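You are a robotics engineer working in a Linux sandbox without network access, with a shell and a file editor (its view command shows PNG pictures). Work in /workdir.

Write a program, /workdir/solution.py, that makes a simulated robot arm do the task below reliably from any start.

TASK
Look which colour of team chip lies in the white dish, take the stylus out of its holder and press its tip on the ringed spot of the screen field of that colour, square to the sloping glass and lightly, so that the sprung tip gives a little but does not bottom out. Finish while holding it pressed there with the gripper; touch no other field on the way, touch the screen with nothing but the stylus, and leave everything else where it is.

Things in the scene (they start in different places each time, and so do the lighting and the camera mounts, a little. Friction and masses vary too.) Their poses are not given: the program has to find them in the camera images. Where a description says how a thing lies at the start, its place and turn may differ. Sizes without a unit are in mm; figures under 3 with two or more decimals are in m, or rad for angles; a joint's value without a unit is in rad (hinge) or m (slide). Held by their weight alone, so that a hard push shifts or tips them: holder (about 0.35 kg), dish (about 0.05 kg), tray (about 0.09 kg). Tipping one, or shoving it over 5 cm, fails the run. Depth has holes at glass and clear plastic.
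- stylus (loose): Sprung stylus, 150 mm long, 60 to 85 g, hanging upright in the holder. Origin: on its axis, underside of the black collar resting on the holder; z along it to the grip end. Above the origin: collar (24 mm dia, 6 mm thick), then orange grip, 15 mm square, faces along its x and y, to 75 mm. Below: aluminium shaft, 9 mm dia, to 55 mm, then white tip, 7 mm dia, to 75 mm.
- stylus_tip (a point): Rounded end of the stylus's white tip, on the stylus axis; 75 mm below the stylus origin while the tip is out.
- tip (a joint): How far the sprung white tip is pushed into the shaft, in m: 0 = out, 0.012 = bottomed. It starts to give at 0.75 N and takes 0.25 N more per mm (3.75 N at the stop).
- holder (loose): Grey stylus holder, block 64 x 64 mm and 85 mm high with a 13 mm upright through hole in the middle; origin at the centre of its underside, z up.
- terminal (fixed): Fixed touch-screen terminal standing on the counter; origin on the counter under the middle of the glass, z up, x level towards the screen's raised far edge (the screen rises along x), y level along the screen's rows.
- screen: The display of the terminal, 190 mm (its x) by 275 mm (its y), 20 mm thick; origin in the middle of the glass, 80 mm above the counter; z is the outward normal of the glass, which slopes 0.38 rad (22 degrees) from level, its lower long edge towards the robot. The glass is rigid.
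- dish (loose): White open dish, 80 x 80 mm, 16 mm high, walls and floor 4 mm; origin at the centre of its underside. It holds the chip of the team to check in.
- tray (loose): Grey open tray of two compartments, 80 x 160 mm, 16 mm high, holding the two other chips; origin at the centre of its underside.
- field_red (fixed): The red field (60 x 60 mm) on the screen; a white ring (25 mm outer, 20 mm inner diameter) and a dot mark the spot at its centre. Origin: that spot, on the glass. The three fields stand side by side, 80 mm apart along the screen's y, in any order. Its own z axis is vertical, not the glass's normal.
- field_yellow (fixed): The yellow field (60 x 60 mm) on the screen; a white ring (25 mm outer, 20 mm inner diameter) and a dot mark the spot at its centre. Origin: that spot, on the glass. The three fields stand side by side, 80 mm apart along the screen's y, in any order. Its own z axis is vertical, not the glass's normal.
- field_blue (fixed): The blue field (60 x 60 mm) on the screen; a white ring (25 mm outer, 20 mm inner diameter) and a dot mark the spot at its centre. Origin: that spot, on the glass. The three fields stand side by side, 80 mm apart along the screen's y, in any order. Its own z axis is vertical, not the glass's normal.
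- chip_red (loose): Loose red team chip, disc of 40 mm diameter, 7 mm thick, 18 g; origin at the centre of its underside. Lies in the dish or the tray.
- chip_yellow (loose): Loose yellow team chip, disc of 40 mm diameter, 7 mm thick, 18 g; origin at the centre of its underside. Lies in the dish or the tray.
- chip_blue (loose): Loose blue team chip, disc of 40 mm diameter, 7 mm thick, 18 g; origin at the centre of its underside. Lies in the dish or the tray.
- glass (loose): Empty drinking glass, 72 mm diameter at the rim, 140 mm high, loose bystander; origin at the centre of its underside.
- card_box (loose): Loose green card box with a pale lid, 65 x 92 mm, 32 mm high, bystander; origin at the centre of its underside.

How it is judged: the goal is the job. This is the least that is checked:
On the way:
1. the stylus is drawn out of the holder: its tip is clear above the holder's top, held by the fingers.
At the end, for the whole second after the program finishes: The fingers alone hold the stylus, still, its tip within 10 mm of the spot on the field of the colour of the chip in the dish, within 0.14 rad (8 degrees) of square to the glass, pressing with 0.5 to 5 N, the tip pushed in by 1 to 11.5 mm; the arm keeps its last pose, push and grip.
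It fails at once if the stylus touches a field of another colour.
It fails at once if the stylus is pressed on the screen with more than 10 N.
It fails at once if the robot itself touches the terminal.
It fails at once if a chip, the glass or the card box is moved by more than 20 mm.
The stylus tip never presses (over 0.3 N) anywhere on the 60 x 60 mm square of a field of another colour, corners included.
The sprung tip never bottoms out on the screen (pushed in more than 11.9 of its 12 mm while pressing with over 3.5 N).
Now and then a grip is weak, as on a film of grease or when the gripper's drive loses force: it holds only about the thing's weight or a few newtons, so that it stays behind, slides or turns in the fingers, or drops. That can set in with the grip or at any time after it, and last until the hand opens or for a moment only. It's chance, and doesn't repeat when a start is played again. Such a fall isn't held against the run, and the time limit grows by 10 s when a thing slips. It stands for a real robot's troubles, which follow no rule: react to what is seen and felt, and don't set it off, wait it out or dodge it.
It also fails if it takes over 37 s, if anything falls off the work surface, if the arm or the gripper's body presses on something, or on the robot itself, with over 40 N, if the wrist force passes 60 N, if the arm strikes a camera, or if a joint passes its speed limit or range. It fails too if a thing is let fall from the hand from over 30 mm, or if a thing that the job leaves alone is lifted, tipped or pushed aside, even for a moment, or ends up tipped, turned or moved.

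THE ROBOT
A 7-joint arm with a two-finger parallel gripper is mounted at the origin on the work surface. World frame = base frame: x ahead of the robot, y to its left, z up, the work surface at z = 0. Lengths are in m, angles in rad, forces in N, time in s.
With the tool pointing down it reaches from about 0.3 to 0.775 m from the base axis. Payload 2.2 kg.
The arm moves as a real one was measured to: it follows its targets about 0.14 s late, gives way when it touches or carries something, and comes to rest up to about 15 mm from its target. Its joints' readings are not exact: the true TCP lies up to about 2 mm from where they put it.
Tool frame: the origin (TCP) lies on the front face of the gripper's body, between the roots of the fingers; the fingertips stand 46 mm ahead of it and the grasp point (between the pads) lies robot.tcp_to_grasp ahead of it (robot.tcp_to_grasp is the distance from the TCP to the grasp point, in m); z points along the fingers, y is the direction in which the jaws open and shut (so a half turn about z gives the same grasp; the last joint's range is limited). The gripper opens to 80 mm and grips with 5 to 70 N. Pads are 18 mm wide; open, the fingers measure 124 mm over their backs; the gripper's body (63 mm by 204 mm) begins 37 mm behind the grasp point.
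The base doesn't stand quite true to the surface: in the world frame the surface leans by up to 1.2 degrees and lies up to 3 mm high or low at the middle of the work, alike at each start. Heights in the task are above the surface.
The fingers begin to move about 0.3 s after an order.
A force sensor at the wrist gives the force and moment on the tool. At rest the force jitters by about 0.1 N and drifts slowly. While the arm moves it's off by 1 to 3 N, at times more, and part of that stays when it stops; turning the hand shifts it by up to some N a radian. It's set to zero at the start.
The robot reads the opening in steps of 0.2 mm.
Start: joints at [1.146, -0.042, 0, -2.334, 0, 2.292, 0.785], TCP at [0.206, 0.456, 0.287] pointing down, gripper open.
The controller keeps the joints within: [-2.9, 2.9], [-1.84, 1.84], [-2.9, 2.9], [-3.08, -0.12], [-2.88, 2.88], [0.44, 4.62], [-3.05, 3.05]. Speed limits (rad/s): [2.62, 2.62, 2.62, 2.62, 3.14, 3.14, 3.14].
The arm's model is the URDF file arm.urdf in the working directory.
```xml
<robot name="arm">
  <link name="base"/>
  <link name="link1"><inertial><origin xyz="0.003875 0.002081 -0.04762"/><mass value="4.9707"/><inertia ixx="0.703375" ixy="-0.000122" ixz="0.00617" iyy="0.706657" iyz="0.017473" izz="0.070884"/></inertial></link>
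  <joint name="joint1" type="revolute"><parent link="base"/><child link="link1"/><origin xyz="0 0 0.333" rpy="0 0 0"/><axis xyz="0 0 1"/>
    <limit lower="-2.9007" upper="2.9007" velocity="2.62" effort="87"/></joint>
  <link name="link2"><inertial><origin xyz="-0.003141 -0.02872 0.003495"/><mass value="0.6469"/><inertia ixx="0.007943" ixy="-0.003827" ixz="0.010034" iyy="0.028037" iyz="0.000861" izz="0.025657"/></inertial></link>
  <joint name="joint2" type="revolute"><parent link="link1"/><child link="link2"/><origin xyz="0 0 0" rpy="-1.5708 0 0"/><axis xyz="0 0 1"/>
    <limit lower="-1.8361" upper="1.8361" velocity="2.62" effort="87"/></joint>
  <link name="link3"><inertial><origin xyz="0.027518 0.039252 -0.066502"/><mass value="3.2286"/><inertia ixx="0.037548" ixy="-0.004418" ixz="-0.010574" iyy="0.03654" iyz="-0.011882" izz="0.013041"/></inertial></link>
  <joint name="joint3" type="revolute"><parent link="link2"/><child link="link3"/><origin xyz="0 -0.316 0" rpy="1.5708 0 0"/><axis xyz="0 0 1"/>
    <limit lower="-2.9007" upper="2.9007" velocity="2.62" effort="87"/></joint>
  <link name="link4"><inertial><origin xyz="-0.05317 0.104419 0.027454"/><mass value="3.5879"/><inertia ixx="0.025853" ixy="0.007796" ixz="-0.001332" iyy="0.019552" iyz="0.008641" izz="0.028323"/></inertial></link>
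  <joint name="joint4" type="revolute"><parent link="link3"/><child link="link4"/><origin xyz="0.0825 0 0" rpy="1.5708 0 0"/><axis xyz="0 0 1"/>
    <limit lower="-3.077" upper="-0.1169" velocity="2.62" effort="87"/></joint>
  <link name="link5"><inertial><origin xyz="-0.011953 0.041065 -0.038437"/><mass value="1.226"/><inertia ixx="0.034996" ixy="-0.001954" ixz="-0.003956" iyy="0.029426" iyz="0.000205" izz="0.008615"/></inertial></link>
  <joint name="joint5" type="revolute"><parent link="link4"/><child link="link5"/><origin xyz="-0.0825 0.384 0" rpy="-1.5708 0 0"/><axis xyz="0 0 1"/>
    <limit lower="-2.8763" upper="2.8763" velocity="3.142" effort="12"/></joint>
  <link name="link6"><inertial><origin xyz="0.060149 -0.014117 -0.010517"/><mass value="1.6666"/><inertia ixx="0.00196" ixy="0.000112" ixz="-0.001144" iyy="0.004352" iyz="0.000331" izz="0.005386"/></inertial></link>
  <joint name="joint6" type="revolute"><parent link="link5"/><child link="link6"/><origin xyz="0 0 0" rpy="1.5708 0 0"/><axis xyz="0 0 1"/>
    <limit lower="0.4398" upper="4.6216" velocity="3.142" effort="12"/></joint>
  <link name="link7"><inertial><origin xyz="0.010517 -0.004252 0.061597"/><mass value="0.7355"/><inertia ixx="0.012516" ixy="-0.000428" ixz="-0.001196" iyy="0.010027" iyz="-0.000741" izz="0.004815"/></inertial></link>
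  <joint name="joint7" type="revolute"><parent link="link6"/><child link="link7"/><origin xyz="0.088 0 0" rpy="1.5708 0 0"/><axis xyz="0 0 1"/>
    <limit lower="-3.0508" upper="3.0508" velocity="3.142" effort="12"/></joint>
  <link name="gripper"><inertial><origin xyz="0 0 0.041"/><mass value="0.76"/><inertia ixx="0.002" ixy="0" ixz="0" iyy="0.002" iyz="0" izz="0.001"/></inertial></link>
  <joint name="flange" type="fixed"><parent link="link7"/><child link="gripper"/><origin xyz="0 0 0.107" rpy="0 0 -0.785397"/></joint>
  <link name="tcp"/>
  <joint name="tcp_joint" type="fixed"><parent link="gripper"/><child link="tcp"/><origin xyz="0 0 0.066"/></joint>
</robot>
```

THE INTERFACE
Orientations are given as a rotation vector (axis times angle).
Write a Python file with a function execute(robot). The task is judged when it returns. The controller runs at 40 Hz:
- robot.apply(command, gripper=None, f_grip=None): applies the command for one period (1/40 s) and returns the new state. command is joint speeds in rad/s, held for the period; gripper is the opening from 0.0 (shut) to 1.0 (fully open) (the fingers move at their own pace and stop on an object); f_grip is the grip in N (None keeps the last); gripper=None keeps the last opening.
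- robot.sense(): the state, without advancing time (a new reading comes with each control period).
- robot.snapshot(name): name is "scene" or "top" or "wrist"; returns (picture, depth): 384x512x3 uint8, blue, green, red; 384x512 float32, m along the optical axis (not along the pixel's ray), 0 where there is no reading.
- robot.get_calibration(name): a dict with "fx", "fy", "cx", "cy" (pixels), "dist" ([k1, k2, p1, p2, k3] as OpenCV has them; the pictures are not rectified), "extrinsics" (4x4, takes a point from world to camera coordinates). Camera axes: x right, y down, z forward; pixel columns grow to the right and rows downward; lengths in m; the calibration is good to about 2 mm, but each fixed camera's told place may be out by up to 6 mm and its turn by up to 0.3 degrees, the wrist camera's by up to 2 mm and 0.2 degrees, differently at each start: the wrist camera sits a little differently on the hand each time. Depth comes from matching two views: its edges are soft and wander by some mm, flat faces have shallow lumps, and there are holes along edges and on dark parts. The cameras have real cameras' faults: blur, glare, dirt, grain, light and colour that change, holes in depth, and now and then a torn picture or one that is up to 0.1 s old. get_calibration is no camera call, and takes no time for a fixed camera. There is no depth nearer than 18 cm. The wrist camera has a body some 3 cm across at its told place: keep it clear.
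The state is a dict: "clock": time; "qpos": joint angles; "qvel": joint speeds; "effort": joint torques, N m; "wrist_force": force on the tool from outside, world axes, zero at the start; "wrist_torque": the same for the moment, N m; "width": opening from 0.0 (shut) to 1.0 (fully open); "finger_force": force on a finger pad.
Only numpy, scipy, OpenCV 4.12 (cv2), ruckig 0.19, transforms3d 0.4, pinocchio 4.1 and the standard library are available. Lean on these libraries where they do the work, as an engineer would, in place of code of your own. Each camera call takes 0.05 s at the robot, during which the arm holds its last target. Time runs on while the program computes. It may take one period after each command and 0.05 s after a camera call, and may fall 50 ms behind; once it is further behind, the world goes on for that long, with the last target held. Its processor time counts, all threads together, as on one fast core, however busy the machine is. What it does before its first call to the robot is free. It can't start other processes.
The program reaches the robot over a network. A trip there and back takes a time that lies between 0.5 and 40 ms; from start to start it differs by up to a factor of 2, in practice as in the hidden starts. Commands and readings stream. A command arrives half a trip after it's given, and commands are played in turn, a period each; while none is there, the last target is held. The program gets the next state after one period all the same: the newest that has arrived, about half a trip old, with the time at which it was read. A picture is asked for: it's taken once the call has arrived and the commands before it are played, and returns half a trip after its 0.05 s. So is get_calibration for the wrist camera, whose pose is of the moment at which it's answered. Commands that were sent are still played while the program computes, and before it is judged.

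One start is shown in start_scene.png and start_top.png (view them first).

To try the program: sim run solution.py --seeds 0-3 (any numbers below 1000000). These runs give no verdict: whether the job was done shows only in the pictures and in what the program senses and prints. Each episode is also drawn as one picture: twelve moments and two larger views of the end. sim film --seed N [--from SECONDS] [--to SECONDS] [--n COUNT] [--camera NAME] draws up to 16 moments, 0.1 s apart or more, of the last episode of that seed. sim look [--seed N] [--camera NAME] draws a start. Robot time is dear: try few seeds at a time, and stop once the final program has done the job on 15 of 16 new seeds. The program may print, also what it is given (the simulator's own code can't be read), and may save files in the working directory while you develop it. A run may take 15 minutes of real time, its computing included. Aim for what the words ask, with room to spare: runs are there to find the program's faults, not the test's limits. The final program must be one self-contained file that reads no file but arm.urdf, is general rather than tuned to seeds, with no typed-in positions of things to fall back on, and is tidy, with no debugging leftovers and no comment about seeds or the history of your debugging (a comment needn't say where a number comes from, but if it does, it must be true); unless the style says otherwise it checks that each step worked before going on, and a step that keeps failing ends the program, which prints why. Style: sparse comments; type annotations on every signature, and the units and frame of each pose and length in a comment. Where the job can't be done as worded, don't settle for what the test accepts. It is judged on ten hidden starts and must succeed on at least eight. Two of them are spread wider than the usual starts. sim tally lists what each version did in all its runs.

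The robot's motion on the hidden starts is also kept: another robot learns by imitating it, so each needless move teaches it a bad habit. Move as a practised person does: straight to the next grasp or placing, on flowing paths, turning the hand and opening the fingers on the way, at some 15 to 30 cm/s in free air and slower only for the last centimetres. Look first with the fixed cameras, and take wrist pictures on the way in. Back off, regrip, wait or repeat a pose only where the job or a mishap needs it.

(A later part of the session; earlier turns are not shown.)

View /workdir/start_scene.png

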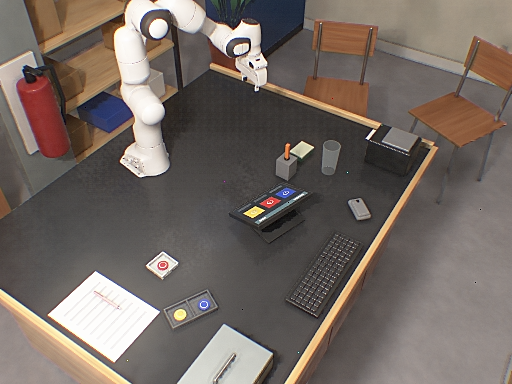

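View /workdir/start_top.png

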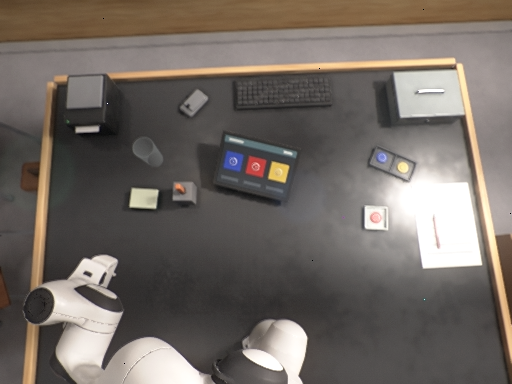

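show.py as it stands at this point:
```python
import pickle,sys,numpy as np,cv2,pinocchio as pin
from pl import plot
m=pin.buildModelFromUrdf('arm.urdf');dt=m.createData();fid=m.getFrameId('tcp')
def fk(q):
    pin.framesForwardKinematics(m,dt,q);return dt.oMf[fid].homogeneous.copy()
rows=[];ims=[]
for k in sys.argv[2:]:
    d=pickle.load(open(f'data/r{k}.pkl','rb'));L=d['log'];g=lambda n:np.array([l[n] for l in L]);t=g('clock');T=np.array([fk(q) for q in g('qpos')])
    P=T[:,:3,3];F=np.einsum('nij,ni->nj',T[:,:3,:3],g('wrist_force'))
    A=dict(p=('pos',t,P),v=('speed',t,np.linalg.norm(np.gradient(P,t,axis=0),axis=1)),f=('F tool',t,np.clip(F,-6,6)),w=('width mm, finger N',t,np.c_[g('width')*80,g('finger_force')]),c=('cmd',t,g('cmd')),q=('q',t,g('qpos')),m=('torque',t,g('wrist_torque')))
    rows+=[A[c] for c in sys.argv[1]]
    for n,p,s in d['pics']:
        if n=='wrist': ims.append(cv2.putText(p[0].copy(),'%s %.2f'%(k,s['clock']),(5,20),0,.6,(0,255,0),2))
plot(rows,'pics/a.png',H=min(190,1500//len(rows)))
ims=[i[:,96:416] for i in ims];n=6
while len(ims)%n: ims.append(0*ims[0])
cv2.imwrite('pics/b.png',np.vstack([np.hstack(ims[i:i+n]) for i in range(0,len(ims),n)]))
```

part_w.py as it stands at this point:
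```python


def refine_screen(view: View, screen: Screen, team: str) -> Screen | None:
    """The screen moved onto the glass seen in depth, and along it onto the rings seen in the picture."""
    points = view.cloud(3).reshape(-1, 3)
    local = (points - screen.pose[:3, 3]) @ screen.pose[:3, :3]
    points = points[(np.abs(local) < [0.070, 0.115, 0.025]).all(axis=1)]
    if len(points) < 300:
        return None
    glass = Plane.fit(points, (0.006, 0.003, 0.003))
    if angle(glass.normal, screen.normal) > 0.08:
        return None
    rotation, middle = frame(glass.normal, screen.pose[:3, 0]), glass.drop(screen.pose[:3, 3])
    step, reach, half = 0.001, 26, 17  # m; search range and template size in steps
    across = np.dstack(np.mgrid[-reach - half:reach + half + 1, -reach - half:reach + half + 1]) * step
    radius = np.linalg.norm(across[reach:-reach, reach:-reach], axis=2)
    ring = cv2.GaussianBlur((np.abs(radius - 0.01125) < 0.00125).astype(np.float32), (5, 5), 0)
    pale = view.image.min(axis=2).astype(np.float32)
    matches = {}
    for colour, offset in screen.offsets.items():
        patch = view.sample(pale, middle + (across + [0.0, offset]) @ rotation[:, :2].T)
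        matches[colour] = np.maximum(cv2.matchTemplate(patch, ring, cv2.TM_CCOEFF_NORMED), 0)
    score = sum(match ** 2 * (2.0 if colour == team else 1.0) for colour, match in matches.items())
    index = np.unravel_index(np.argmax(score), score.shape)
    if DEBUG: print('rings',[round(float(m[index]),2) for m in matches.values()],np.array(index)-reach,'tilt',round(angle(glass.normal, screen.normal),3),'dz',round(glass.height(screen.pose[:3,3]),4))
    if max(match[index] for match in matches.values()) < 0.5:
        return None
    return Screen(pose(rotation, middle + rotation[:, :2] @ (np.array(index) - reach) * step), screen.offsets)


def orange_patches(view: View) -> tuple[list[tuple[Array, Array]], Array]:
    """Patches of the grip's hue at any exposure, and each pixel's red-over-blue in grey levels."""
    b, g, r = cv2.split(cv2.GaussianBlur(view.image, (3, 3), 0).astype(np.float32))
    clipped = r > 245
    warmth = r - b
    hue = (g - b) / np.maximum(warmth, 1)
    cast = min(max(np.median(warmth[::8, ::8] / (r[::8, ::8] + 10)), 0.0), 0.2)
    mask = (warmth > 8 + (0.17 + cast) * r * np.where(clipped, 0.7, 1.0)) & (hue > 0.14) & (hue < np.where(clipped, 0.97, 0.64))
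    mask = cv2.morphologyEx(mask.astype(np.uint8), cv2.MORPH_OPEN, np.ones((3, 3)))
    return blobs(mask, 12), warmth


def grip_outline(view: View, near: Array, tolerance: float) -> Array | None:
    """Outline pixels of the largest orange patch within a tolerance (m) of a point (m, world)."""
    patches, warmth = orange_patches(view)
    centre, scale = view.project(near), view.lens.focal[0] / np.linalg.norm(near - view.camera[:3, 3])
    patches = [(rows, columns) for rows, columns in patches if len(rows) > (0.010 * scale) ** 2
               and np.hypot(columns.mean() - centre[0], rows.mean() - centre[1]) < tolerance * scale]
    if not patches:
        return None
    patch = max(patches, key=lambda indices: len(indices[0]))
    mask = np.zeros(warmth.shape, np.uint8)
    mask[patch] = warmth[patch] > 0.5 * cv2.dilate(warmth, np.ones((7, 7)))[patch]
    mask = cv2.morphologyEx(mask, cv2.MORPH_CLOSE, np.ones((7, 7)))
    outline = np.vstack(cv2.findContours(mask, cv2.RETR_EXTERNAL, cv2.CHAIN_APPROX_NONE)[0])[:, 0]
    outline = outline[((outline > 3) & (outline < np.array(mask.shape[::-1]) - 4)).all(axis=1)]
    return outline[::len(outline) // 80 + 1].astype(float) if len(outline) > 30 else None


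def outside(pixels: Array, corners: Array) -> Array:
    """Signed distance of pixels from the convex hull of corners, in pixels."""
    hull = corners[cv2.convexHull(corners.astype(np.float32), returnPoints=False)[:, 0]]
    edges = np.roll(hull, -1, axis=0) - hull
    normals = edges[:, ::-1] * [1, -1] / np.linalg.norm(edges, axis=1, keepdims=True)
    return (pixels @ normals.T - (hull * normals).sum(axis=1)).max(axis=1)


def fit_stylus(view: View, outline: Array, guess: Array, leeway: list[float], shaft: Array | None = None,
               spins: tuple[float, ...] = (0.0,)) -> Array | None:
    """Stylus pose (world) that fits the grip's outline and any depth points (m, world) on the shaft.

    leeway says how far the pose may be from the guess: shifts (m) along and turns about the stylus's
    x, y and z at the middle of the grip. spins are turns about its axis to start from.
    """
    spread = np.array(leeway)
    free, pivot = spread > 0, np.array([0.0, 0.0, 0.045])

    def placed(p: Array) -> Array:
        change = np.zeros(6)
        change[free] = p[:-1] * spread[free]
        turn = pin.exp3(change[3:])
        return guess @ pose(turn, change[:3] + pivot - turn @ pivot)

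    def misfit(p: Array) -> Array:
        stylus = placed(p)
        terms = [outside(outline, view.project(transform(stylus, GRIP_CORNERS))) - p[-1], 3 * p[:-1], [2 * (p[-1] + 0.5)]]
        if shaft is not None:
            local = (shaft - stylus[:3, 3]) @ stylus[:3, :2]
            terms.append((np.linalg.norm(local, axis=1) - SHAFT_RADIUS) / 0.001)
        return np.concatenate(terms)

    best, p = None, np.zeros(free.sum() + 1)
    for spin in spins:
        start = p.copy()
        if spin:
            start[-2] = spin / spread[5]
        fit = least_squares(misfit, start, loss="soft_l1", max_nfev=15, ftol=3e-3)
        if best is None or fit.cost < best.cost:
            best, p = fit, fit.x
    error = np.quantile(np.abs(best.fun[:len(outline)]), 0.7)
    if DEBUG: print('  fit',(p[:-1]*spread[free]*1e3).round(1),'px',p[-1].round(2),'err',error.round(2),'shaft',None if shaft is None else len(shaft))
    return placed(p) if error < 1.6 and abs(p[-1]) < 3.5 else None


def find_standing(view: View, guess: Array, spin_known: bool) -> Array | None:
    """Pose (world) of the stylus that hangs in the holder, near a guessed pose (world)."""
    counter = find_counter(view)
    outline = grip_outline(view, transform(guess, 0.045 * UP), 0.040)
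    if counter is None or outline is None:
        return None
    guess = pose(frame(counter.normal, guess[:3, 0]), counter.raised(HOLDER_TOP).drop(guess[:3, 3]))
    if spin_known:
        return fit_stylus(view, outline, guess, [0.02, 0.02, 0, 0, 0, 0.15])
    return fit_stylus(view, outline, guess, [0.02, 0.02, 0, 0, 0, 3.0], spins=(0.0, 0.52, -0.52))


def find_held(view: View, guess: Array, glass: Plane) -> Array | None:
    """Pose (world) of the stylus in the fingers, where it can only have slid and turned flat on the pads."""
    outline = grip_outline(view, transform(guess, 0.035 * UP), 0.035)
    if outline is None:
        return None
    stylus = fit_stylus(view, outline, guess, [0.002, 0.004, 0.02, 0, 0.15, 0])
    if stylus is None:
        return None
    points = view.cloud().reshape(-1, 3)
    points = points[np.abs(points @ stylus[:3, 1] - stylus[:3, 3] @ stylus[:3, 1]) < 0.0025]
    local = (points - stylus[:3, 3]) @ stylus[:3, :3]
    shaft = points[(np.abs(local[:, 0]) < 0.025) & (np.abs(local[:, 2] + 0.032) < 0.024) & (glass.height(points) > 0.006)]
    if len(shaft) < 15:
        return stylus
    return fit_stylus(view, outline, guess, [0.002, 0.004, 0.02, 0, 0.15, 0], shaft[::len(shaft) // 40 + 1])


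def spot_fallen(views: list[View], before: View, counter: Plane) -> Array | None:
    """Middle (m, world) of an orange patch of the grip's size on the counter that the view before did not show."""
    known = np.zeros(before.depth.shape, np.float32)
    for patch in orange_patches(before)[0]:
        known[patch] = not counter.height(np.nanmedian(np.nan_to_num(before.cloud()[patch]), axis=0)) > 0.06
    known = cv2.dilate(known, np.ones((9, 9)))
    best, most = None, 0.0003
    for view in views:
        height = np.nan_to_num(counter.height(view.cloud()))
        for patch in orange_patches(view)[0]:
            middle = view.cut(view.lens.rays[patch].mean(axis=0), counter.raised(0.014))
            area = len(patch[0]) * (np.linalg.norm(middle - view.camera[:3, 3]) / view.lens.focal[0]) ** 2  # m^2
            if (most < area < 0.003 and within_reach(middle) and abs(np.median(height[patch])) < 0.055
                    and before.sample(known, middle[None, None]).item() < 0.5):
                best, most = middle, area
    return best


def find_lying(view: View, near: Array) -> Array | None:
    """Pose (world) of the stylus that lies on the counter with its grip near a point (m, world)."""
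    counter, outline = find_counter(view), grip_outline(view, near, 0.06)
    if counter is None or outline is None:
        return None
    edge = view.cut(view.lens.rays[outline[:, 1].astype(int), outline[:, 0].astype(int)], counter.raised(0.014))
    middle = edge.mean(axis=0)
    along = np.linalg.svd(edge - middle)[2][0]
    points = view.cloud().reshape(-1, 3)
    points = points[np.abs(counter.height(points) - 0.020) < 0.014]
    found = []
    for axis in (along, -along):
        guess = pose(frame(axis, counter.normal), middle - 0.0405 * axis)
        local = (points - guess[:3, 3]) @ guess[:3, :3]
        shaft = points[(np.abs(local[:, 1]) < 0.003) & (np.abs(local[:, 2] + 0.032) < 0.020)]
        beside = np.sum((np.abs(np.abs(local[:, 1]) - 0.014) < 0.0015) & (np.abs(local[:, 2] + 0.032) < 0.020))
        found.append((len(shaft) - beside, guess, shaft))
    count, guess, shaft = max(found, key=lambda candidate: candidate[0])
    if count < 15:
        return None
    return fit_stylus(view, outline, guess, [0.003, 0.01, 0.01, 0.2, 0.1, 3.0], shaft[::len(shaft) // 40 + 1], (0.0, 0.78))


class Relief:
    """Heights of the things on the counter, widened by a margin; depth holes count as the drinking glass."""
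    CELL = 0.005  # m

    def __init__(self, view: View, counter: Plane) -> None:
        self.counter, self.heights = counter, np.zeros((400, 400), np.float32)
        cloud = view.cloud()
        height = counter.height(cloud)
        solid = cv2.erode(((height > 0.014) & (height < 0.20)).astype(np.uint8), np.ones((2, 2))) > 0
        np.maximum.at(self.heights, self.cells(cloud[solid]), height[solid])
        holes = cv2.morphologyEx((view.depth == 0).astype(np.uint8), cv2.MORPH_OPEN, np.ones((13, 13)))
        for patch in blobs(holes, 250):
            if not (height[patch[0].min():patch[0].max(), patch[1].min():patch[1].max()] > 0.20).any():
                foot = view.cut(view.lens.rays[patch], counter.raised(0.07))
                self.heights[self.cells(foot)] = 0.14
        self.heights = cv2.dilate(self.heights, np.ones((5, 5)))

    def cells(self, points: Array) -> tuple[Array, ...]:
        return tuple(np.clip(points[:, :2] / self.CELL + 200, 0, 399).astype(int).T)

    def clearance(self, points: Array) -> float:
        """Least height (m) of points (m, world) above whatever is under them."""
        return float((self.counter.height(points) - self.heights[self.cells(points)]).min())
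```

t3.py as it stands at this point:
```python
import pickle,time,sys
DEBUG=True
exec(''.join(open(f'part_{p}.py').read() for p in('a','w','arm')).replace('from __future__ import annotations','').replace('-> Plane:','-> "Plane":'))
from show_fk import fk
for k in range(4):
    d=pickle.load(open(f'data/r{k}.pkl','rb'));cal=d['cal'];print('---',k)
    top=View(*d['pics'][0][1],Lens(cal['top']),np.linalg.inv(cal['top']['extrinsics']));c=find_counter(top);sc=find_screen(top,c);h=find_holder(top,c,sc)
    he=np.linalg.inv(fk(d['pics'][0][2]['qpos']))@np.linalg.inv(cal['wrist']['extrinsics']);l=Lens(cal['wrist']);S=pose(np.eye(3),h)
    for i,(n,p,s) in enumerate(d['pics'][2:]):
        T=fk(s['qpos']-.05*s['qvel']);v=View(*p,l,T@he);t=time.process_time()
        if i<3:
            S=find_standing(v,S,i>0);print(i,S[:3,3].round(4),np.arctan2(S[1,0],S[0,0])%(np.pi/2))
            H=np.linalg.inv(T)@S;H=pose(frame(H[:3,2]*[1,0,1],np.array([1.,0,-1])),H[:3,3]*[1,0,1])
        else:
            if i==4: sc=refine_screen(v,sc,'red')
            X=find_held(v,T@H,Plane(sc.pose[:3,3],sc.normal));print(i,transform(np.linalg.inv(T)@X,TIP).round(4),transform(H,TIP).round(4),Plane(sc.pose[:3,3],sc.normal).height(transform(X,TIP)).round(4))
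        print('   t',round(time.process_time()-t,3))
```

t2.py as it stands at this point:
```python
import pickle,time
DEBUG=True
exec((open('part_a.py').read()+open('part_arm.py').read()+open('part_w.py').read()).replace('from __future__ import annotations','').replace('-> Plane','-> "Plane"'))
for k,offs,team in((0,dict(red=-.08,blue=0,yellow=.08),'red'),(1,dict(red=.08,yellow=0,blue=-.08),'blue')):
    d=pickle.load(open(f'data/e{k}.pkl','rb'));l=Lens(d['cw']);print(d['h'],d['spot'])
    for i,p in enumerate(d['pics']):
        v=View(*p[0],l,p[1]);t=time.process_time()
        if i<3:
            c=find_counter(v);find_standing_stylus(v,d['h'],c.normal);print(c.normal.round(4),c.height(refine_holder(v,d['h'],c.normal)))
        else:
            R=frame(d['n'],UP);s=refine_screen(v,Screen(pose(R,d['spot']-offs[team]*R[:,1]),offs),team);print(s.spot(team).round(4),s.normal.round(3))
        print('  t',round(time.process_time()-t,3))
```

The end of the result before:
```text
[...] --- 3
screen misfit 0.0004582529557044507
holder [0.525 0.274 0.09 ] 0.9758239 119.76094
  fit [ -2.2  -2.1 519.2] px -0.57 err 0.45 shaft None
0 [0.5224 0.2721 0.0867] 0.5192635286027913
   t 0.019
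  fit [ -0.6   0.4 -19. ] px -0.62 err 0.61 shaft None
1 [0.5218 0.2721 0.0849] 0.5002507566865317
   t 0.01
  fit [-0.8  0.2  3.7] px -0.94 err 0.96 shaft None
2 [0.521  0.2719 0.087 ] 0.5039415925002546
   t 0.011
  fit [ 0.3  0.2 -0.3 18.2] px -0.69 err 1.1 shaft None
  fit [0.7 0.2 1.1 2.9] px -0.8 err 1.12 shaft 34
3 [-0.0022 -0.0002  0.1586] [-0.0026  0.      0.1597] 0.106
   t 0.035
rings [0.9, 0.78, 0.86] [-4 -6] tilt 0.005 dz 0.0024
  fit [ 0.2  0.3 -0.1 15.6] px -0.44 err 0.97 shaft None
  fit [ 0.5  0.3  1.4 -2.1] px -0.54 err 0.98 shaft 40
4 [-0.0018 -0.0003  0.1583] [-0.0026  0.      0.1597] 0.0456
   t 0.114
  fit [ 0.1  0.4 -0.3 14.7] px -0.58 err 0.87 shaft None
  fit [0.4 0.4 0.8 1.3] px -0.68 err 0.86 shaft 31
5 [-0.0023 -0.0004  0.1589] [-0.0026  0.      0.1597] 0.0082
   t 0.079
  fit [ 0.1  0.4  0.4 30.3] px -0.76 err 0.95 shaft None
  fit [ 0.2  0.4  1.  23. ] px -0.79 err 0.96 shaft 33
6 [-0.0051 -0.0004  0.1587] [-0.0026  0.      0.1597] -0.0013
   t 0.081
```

```bash
cd /workdir; cat >> t3.py <<'E'
import cProfile,pstats
pr=cProfile.Profile();pr.enable()
for _ in range(5): DEBUG=False;find_held(v,T@H,Plane(sc.pose[:3,3],sc.normal));refine_screen(v,sc,'red')
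pr.disable();pstats.Stats(pr).sort_stats('tottime').print_stats(8)
ims=[]
for k,i in((0,2),(1,2),(2,3),(2,4),(2,7),(3,4),(3,6),(3,8)):
    d=pickle.load(open(f'data/r{k}.pkl','rb'));p=d['pics'][i][1];v=View(*p,l,np.eye(4))
    o=grip_outline(v,np.array([0,.02,.15]),.06);im=cv2.resize(((p[0]/255.)**.6*255).astype('u1'),None,fx=3,fy=3)
    for x in o: cv2.circle(im,tuple((x*3+1).astype(int).tolist()),1,(0,255,0),-1)
    cx=int(o[:,0].mean()*3);ims.append(im[350:,cx-110:cx+110])
cv2.imwrite('pics/b.png',np.hstack(ims))
E
python3 t3.py | tail -16
```

View /workdir/pics/b.png

```text
         74881 function calls (74806 primitive calls) in 0.274 seconds

   Ordered by: internal time
   List reduced from 305 to 8 due to restriction <8>

   ncalls  tottime  percall  cumtime  percall filename:lineno(function)
     2780    0.042    0.000    0.042    0.000 {method 'reduce' of 'numpy.ufunc' objects}
      495    0.022    0.000    0.035    0.000 <string>:103(project)
      475    0.014    0.000    0.044    0.000 <string>:344(outside)
       10    0.009    0.001    0.011    0.001 <string>:126(cloud)
        5    0.008    0.002    0.212    0.042 <string>:401(find_held)
      485    0.008    0.000    0.012    0.000 <string>:362(placed)
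        5    0.007    0.001    0.018    0.004 <string>:315(orange_patches)
```

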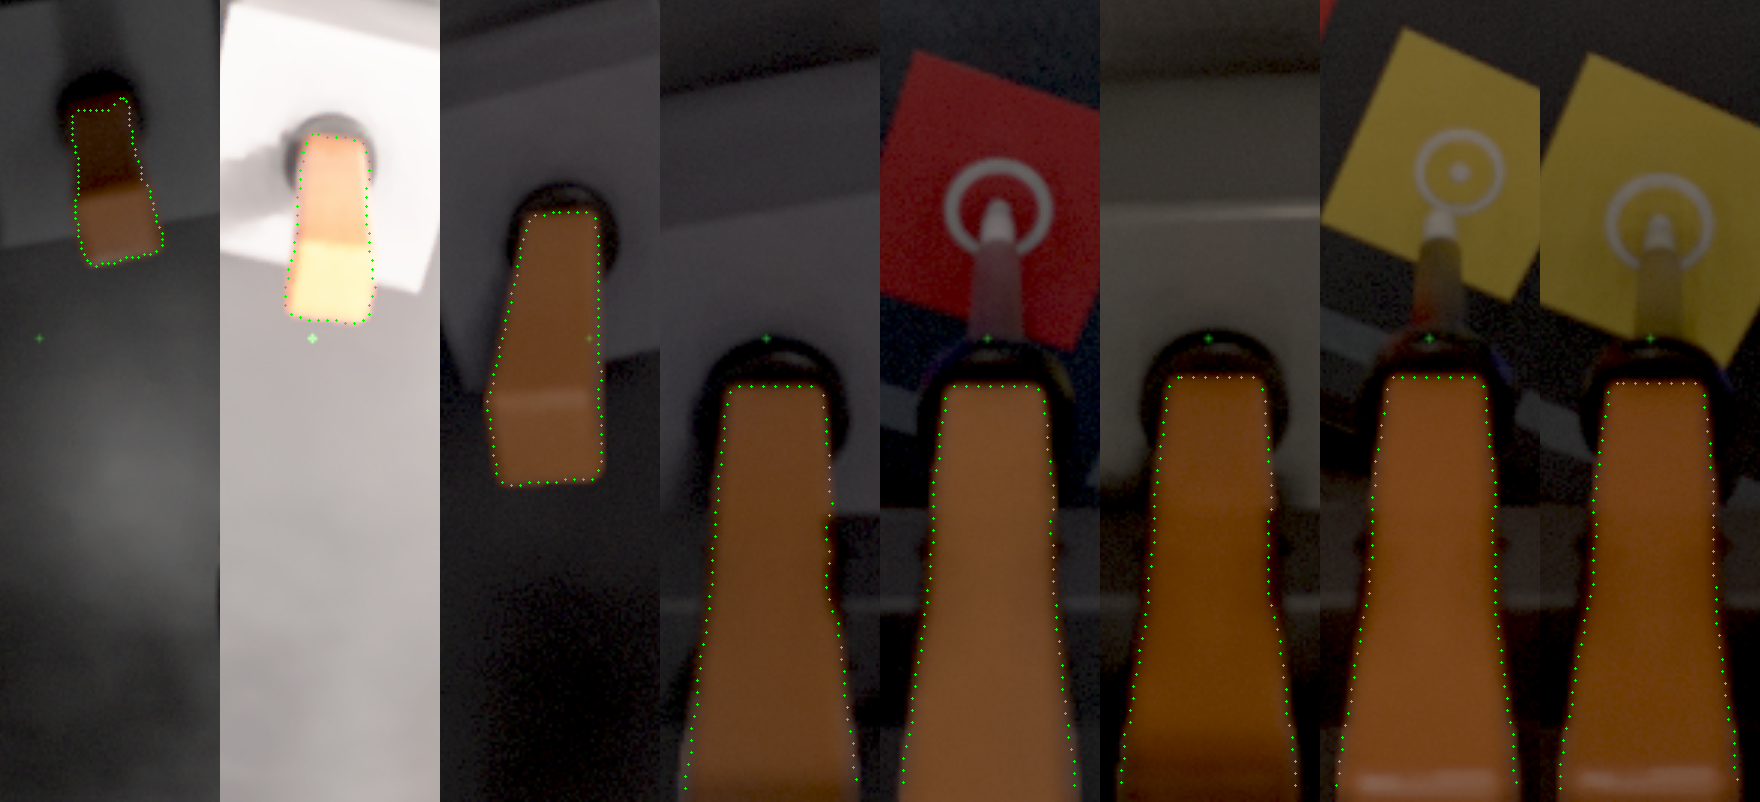

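```bash
cd /workdir; sed -i 's/error < 1.6 and/error < 2.0 and/' part_w.py
cat > build.sh <<'E'
cat part_a.py part_w.py part_arm.py part_j.py > all.py
cat all.py rec.py > dev.py
grep -v 'if DEBUG' all.py > solution.py
E
sh build.sh; sim run dev.py --seeds 20-25 | grep -v -e misfit -e 'holder \[' -e "{'red" -e drawn; python3 show.py vf 4 5 6 7 8 9
```

View /workdir/pics/a.png

```text
seed 20: ran (12.98 s, 0.18 s of it while the program computed)
  peaks (forces smoothed over 0.04 s; joint_speed as a share of its limit): {'wrist_N': 2.01, 'joint_speed': 0.35}
  printed:
    The red chip lies in the dish.
      fit [   0.8    8.3 -469.3] px -2.97 err 1.97 shaft None
      fit [ -0.9   1.4 -70.2] px -1.7 err 1.97 shaft None
    rings [0.82, 0.81, 0.0] [-2  2] tilt 0.002 dz 0.0056
    rings [0.82, 0.78, 0.0] [0 0] tilt 0.0 dz -0.0001
    rings [0.8, 0.78, 0.0] [0 0] tilt 0.001 dz 0.0
    rings [0.81, 0.77, 0.0] [0 0] tilt 0.0 dz 0.0
    rings [0.61, 0.88, 0.0] [0 1] tilt 0.002 dz -0.0001
      fit [  -2.    -0.9   12.1 -241.4] px -4.46 err 1.97 shaft None
    rings [0.59, 0.88, 0.0] [0 0] tilt 0.0 dz -0.0
      fit [  -1.7   -0.9   13.7 -277.4] px -4.9 err 1.63 shaft None
      fit [  -0.7   -0.8   14.7 -251.6] px -5.1 err 1.95 shaft None
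      fit [  -1.5   -0.8   11.5 -212. ] px -4.64 err 1.76 shaft None
    11.68 force 1.72 felt 3.9 seen 4.5 miss [ 0.4 -0.1] tilt 0.001
    REC 6
seed 21: ran (12.3 s, 0.18 s of it while the program computed)
  peaks (forces smoothed over 0.04 s; joint_speed as a share of its limit): {'wrist_N': 1.99, 'joint_speed': 0.43}
  printed:
    The yellow chip lies in the dish.
      fit [ -0.   -1.5 525.9] px -1.89 err 0.75 shaft None
      fit [7.  0.8 9. ] px -2.38 err 0.88 shaft None
    rings [0.91, 0.89, 0.0] [-4 -7] tilt 0.004 dz 0.0007
      fit [-0.000e+00 -1.000e-01 -7.100e+00 -3.261e+02] px -2.13 err 4.07 shaft None
    rings [0.9, 0.9, 0.0] [0 0] tilt 0.001 dz 0.0001
      fit [-3.000e-01 -2.000e-01 -6.400e+00 -2.147e+02] px -2.93 err 4.62 shaft None
    rings [0.9, 0.89, 0.0] [0 0] tilt 0.0 dz -0.0
      fit [-1.000e-01 -2.000e-01 -6.300e+00 -2.001e+02] px -2.78 err 3.63 shaft None
    rings [0.9, 0.89, 0.0] [0 0] tilt 0.0 dz -0.0
      fit [-2.000e+00  1.000e-01 -8.300e+00 -2.722e+02] px -2.71 err 4.51 shaft None
    rings [0.9, 0.82, 0.0] [0 1] tilt 0.001 dz 0.0
      fit [  -0.     0.5   -4.6 -102. ] px -5.98 err 4.79 shaft None
    rings [0.9, 0.82, 0.0] [0 0] tilt 0.0 dz -0.0
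      fit [  -1.4    0.6   -7.6 -225.4] px -4.55 err 5.02 shaft None
      fit [  -2.5    0.7   -9.6 -293.1] px -3.61 err 4.55 shaft None
      fit [-2.800e+00 -1.000e-01 -1.080e+01 -3.484e+02] px -2.9 err 6.08 shaft None
    10.99 force 1.52 felt 3.1 seen 4.5 miss [0.5 0. ] tilt 0.003
    REC 5
seed 22: ran (11.11 s, 0.28 s of it while the program computed)
  peaks (forces smoothed over 0.04 s; joint_speed as a share of its limit): {'wrist_N': 3.06, 'joint_speed': 0.44}
  printed:
    The red chip lies in the dish.
      fit [   3.5    4.4 -537.9] px -2.27 err 0.98 shaft None
      fit [ -0.9   3.9 -72.2] px -1.88 err 0.71 shaft None
    rings [0.9, 0.3, 0.9] [0 1] tilt 0.002 dz 0.0112
      fit [ -0.4  -0.4   5.9 -16.5] px -2.73 err 1.24 shaft None
      fit [ -0.2  -0.4   8.  -45.7] px -2.79 err 1.21 shaft 31
      held tip [  5.8   0.4 156.6] was [  0.5   0.  164.7] [-0.046  0.    -0.999]
    The grip is giving way at 6.5 s; gripping harder.
    rings [0.85, 0.17, 0.91] [0 0] tilt 0.001 dz -0.0001
      fit [ -0.8   0.1   0.3 -20.5] px -2.34 err 1.77 shaft None
      fit [ 0.1  0.1  0.4 -0.7] px -2.64 err 1.73 shaft 38
      held tip [  6.    0.3 156.2] was [  5.8   0.4 156.6] [-0.047  0.    -0.999]
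      fit [-0.3  0.  -0.6 -1.3] px -2.81 err 1.55 shaft None
      fit [-0.3  0.  -0.4 -3.9] px -2.82 err 1.52 shaft 39
      held tip [  6.2   0.3 156.5] was [  6.    0.3 156.2] [-0.051  0.    -0.999]
    9.75 force 3.29 felt 10.1 seen 4.8 miss [0.4 0.3] tilt 0.005
    REC 4
seed 23: ran (15.42 s, 0.18 s of it while the program computed)
  peaks (forces smoothed over 0.04 s; joint_speed as a share of its limit): {'wrist_N': 3.05, 'joint_speed': 0.48}
  printed:
    The yellow chip lies in the dish.
      fit [  1.6   4.7 231.2] px -0.99 err 1.0 shaft None
      fit [  0.9  -0.  120.7] px -0.99 err 0.67 shaft None
    rings [0.88, 0.86, 0.0] [0 6] tilt 0.005 dz -0.0073
      fit [ -0.1   0.1   2.3 -39. ] px -0.8 err 0.91 shaft None
      fit [ -0.    0.    0.9 -10.3] px -0.77 err 0.95 shaft 33
      held tip [  0.5  -0.  164.5] was [ -0.7   0.  165.5] [-0.008 -0.    -1.   ]
    rings [0.89, 0.77, 0.0] [0 0] tilt 0.0 dz -0.0
      fit [  0.3   0.1   0.9 -16.6] px -1.47 err 1.02 shaft None
      fit [ 0.2  0.  -0.5  7. ] px -1.43 err 1.03 shaft 34
      held tip [-2.00e-01 -1.00e-01  1.65e+02] was [  0.5  -0.  164.5] [-0.001 -0.    -1.   ]
      fit [  0.3   0.    1.4 -19.5] px -1.54 err 1.12 shaft None
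      fit [ 0.2  0.   0.2 -1.4] px -1.45 err 1.31 shaft 34
      held tip [ 2.000e-01 -1.000e-01  1.648e+02] was [-2.00e-01 -1.00e-01  1.65e+02] [-0.002 -0.    -1.   ]
    9.72 force 1.44 felt 2.8 seen 3.5 miss [0.1 0.5] tilt 0.002
      fit [  0.4  -0.    2.5 -33.2] px -1.51 err 1.14 shaft None
      fit [-0.  -0.   0.4 -2.2] px -1.31 err 1.22 shaft 34
      held tip [  0.4  -0.  164.4] was [ 2.000e-01 -1.000e-01  1.648e+02] [-0.004  0.    -1.   ]
    10.69 force 3.20 felt 9.8 seen 10.1 miss [0.6 0.7] tilt 0.003
      fit [  0.3   0.    0.9 -15.6] px -1.59 err 1.34 shaft None
      fit [ 0.   0.  -0.6  7.6] px -1.47 err 1.44 shaft 34
      held tip [-4.00e-01 -1.00e-01  1.65e+02] was [  0.4  -0.  164.4] [ 0.003  0.    -1.   ]
    11.66 force 1.37 felt 2.5 seen 3.2 miss [0.9 0.2] tilt 0.002
      fit [  0.2  -0.    2.2 -36.4] px -1.6 err 1.05 shaft None
      fit [-0.  -0.   0.3 -7.6] px -1.51 err 1.1 shaft 34
      held tip [ 4.000e-01 -1.000e-01  1.647e+02] was [-4.00e-01 -1.00e-01  1.65e+02] [-0.004  0.    -1.   ]
    12.63 force 2.89 felt 8.6 seen 9.3 miss [-0.8  0.6] tilt 0.004
      fit [  0.2   0.    1.4 -16.2] px -1.56 err 0.94 shaft None
      fit [ 0.1  0.  -0.   7.4] px -1.5 err 1.07 shaft 34
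      held tip [-3.000e-01 -1.000e-01  1.647e+02] was [ 4.000e-01 -1.000e-01  1.647e+02] [ 0.003  0.    -1.   ]
    13.60 force 1.45 felt 2.8 seen 3.7 miss [0.6 0.2] tilt 0.003
    Stopped: the tip does not settle at a light press.
    REC 7
seed 24: ran (11.27 s, 0.18 s of it while the program computed)
  peaks (forces smoothed over 0.04 s; joint_speed as a share of its limit): {'wrist_N': 2.11, 'joint_speed': 0.27}
  printed:
    The yellow chip lies in the dish.
      fit [7.8 0.6 0.2] px 0.01 err 0.93 shaft None
      fit [  0.   -1.5 -19.7] px 0.57 err 0.82 shaft None
    The grip is giving way at 4.8 s; gripping harder.
    rings [0.86, 0.8, 0.0] [ 3 -8] tilt 0.004 dz 0.0004
      fit [  0.1   1.6  -4.3 -11.1] px 0.55 err 0.95 shaft None
      fit [  0.3   1.6  -4.1 -10.2] px 0.5 err 0.97 shaft 34
      held tip [  1.5  -1.6 169.6] was [  0.    0.  165.5] [-0.012  0.    -1.   ]
    rings [0.88, 0.72, 0.0] [0 0] tilt 0.001 dz 0.0002
      fit [ 0.1  0.  -0.2  0.6] px 0.52 err 1.18 shaft None
      fit [-0.1  0.  -0.4 -1.4] px 0.58 err 1.2 shaft 35
      held tip [  1.6  -1.6 170. ] was [  1.5  -1.6 169.6] [-0.013  0.    -1.   ]
      fit [ 1.   0.1  0.5 -8.3] px 0.49 err 1.79 shaft None
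      fit [0.3 0.1 0.  1.9] px 0.72 err 2.03 shaft 33
      fit [ 0.9  0.1  0.6 10.8] px 0.66 err 2.29 shaft None
    9.96 force 1.46 felt 2.8 seen 4.9 miss [0.2 0.7] tilt 0.003
    REC 9
seed 25: ran (10.04 s, 0.19 s of it while the program computed)
  peaks (forces smoothed over 0.04 s; joint_speed as a share of its limit): {'wrist_N': 1.97, 'joint_speed': 0.3}
  printed:
    The red chip lies in the dish.
      fit [   6.6    0.9 -136.1] px -0.7 err 0.74 shaft None
      fit [ -0.1  -0.9 -29.2] px -0.22 err 0.79 shaft None
    rings [0.9, 0.88, 0.0] [ 5 -1] tilt 0.002 dz -0.0116
      fit [-0.4  1.4 -0.  -8.8] px -0.76 err 0.81 shaft None
      fit [-0.3  1.4 -0.1 -5.7] px -0.78 err 0.82 shaft 38
      held tip [  0.6  -1.4 166.3] was [  0.2   0.  166.2] [-0.006 -0.    -1.   ]
    rings [0.8, 0.88, 0.0] [0 0] tilt 0.001 dz 0.0003
      fit [  0.2  -0.    0.7 -11.5] px -1.12 err 1.03 shaft None
      fit [ 0.1 -0.   0.2 -3.3] px -1.05 err 1.11 shaft 38
      held tip [  1.1  -1.4 166.1] was [  0.6  -1.4 166.3] [-0.01  0.   -1.  ]
      fit [  0.1  -0.    2.3 -38.2] px -1.1 err 0.91 shaft None
      fit [-0.  -0.  -0.   1.7] px -0.98 err 1.08 shaft 36
      held tip [  0.8  -1.4 166.1] was [  1.1  -1.4 166.1] [-0.008 -0.    -1.   ]
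    8.74 force 1.62 felt 3.5 seen 4.5 miss [-0.1  0.1] tilt 0.002
    REC 8
6 run
```

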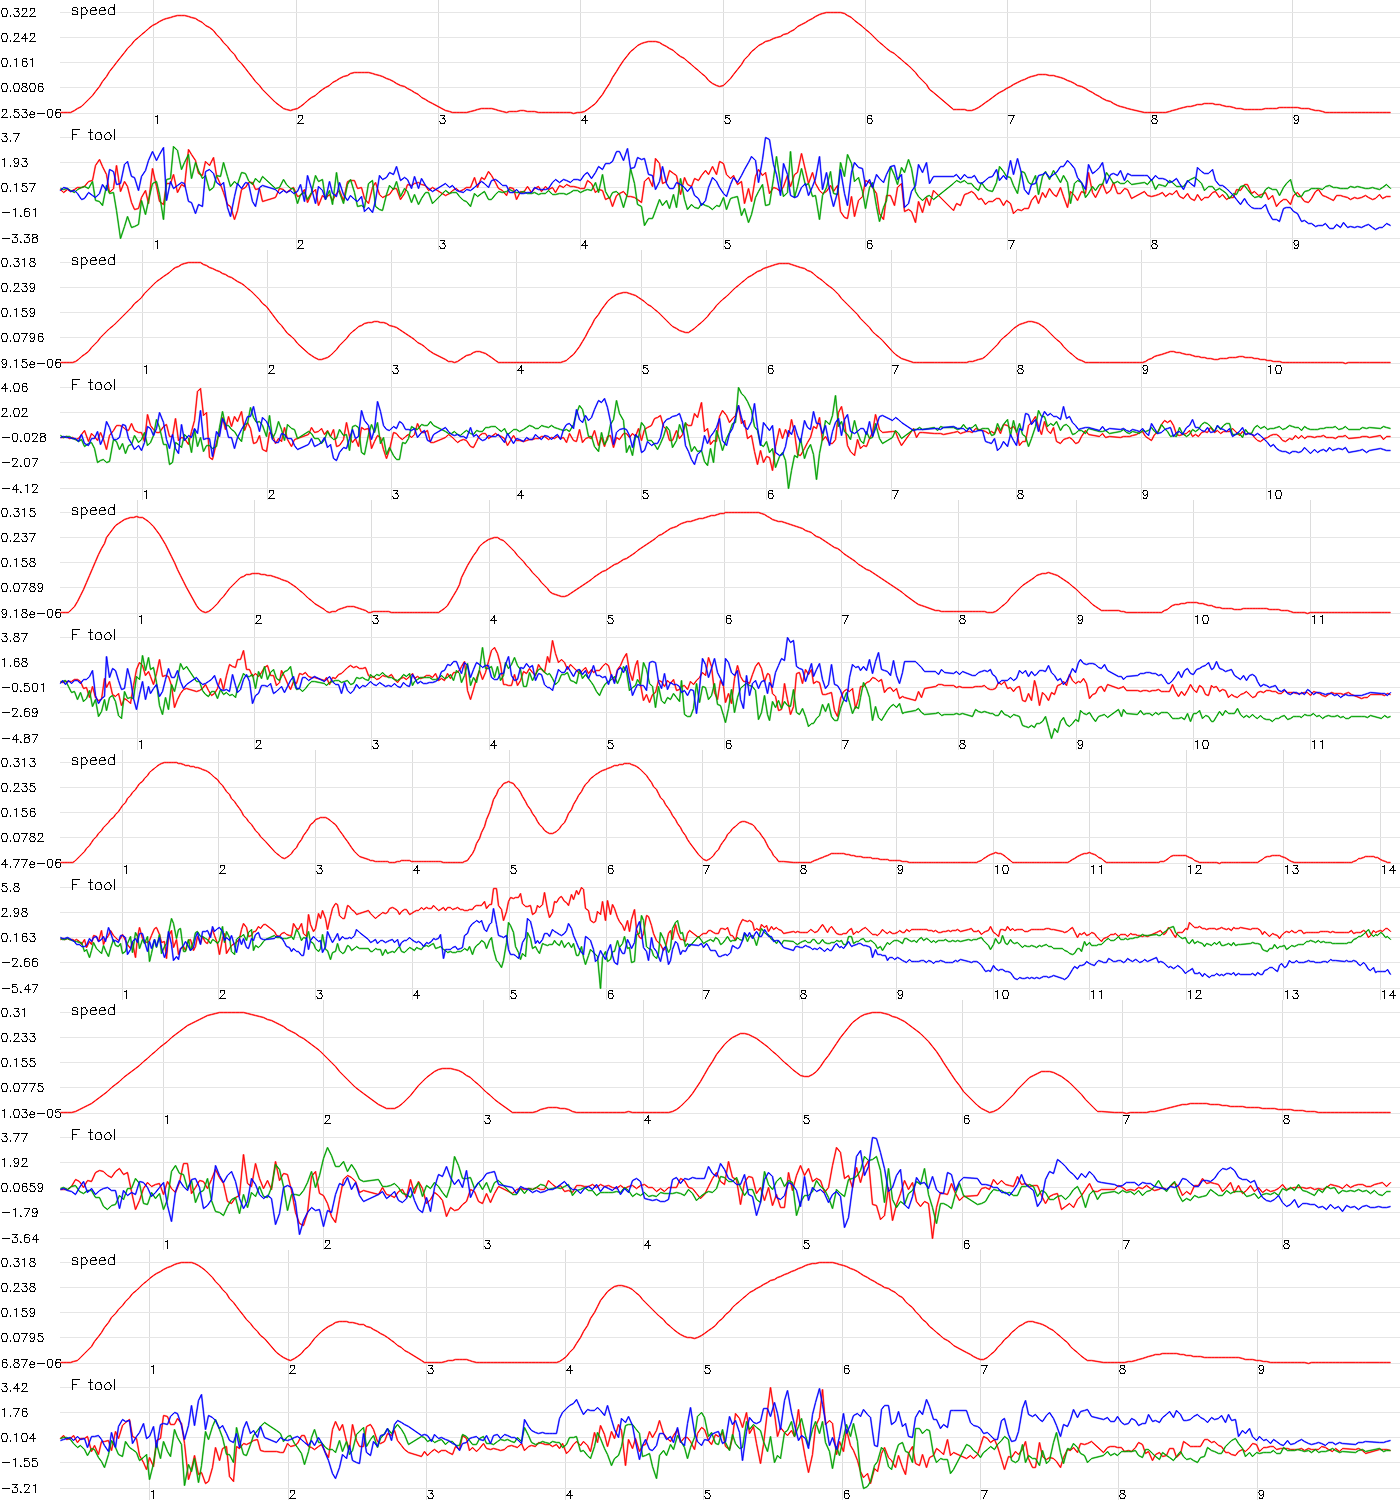

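```bash
cd /workdir; cat > ov.py <<'E'
import pickle,sys
DEBUG=False
exec(''.join(open(f'part_{p}.py').read() for p in('a','w','arm')).replace('from __future__ import annotations','').replace('-> Plane:','-> "Plane":'))
ims=[]
for a in sys.argv[1:]:
    k,i=map(int,a.split(':'));d=pickle.load(open(f'data/r{k}.pkl','rb'));p=[x for x in d['pics'] if x[0]=='wrist'][i][1];v=View(*p,Lens(d['cal']['wrist']),np.eye(4))
    o=grip_outline(v,np.array([0,.02,.15]),.06);im=cv2.resize(((p[0]/255.)**.5*255).astype('u1'),None,fx=3,fy=3)
    if o is None: o=np.array([[256,200.]])
    for x in o: cv2.circle(im,tuple((x*3+1).astype(int).tolist()),1,(0,255,0),-1)
    cx=int(o[:,0].mean()*3);ims.append(im[350:,cx-110:cx+110]);print(a,p[0][200:380:20,cx//3].tolist())
cv2.imwrite('pics/b.png',np.hstack(ims))
E
python3 ov.py 6:0 6:1 6:2 5:1 5:2 4:1 4:2 9:4
```

View /workdir/pics/b.png

```text
6:0 [[0, 0, 12], [12, 25, 51], [15, 15, 15], [18, 18, 18], [16, 16, 16], [18, 19, 19], [17, 17, 18], [17, 17, 18], [17, 17, 17]]
6:1 [[8, 8, 9], [0, 0, 0], [0, 1, 16], [0, 0, 14], [0, 0, 12], [0, 0, 8], [0, 0, 11], [0, 0, 15], [26, 33, 51]]
6:2 [[6, 11, 16], [0, 0, 0], [0, 0, 11], [0, 0, 12], [0, 0, 11], [0, 0, 9], [0, 0, 10], [0, 0, 12], [0, 1, 13]]
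5:1 [[21, 25, 29], [1, 4, 8], [0, 20, 54], [3, 22, 59], [1, 21, 59], [0, 20, 58], [0, 20, 57], [4, 22, 59], [0, 9, 32]]
5:2 [[3, 20, 29], [0, 1, 11], [0, 0, 3], [3, 21, 57], [0, 19, 54], [0, 0, 14], [0, 0, 19], [0, 18, 51], [0, 17, 49]]
4:1 [[24, 22, 25], [0, 0, 0], [9, 26, 57], [7, 24, 56], [6, 24, 56], [5, 23, 54], [5, 23, 54], [5, 23, 54], [7, 25, 57]]
4:2 [[13, 9, 12], [16, 10, 9], [5, 16, 39], [6, 23, 53], [7, 23, 54], [7, 23, 51], [6, 22, 51], [8, 24, 53], [9, 25, 54]]
9:4 [[109, 221, 245], [72, 78, 104], [134, 227, 254], [138, 229, 254], [135, 227, 254], [132, 223, 254], [139, 225, 254], [157, 237, 254], [120, 210, 254]]
```

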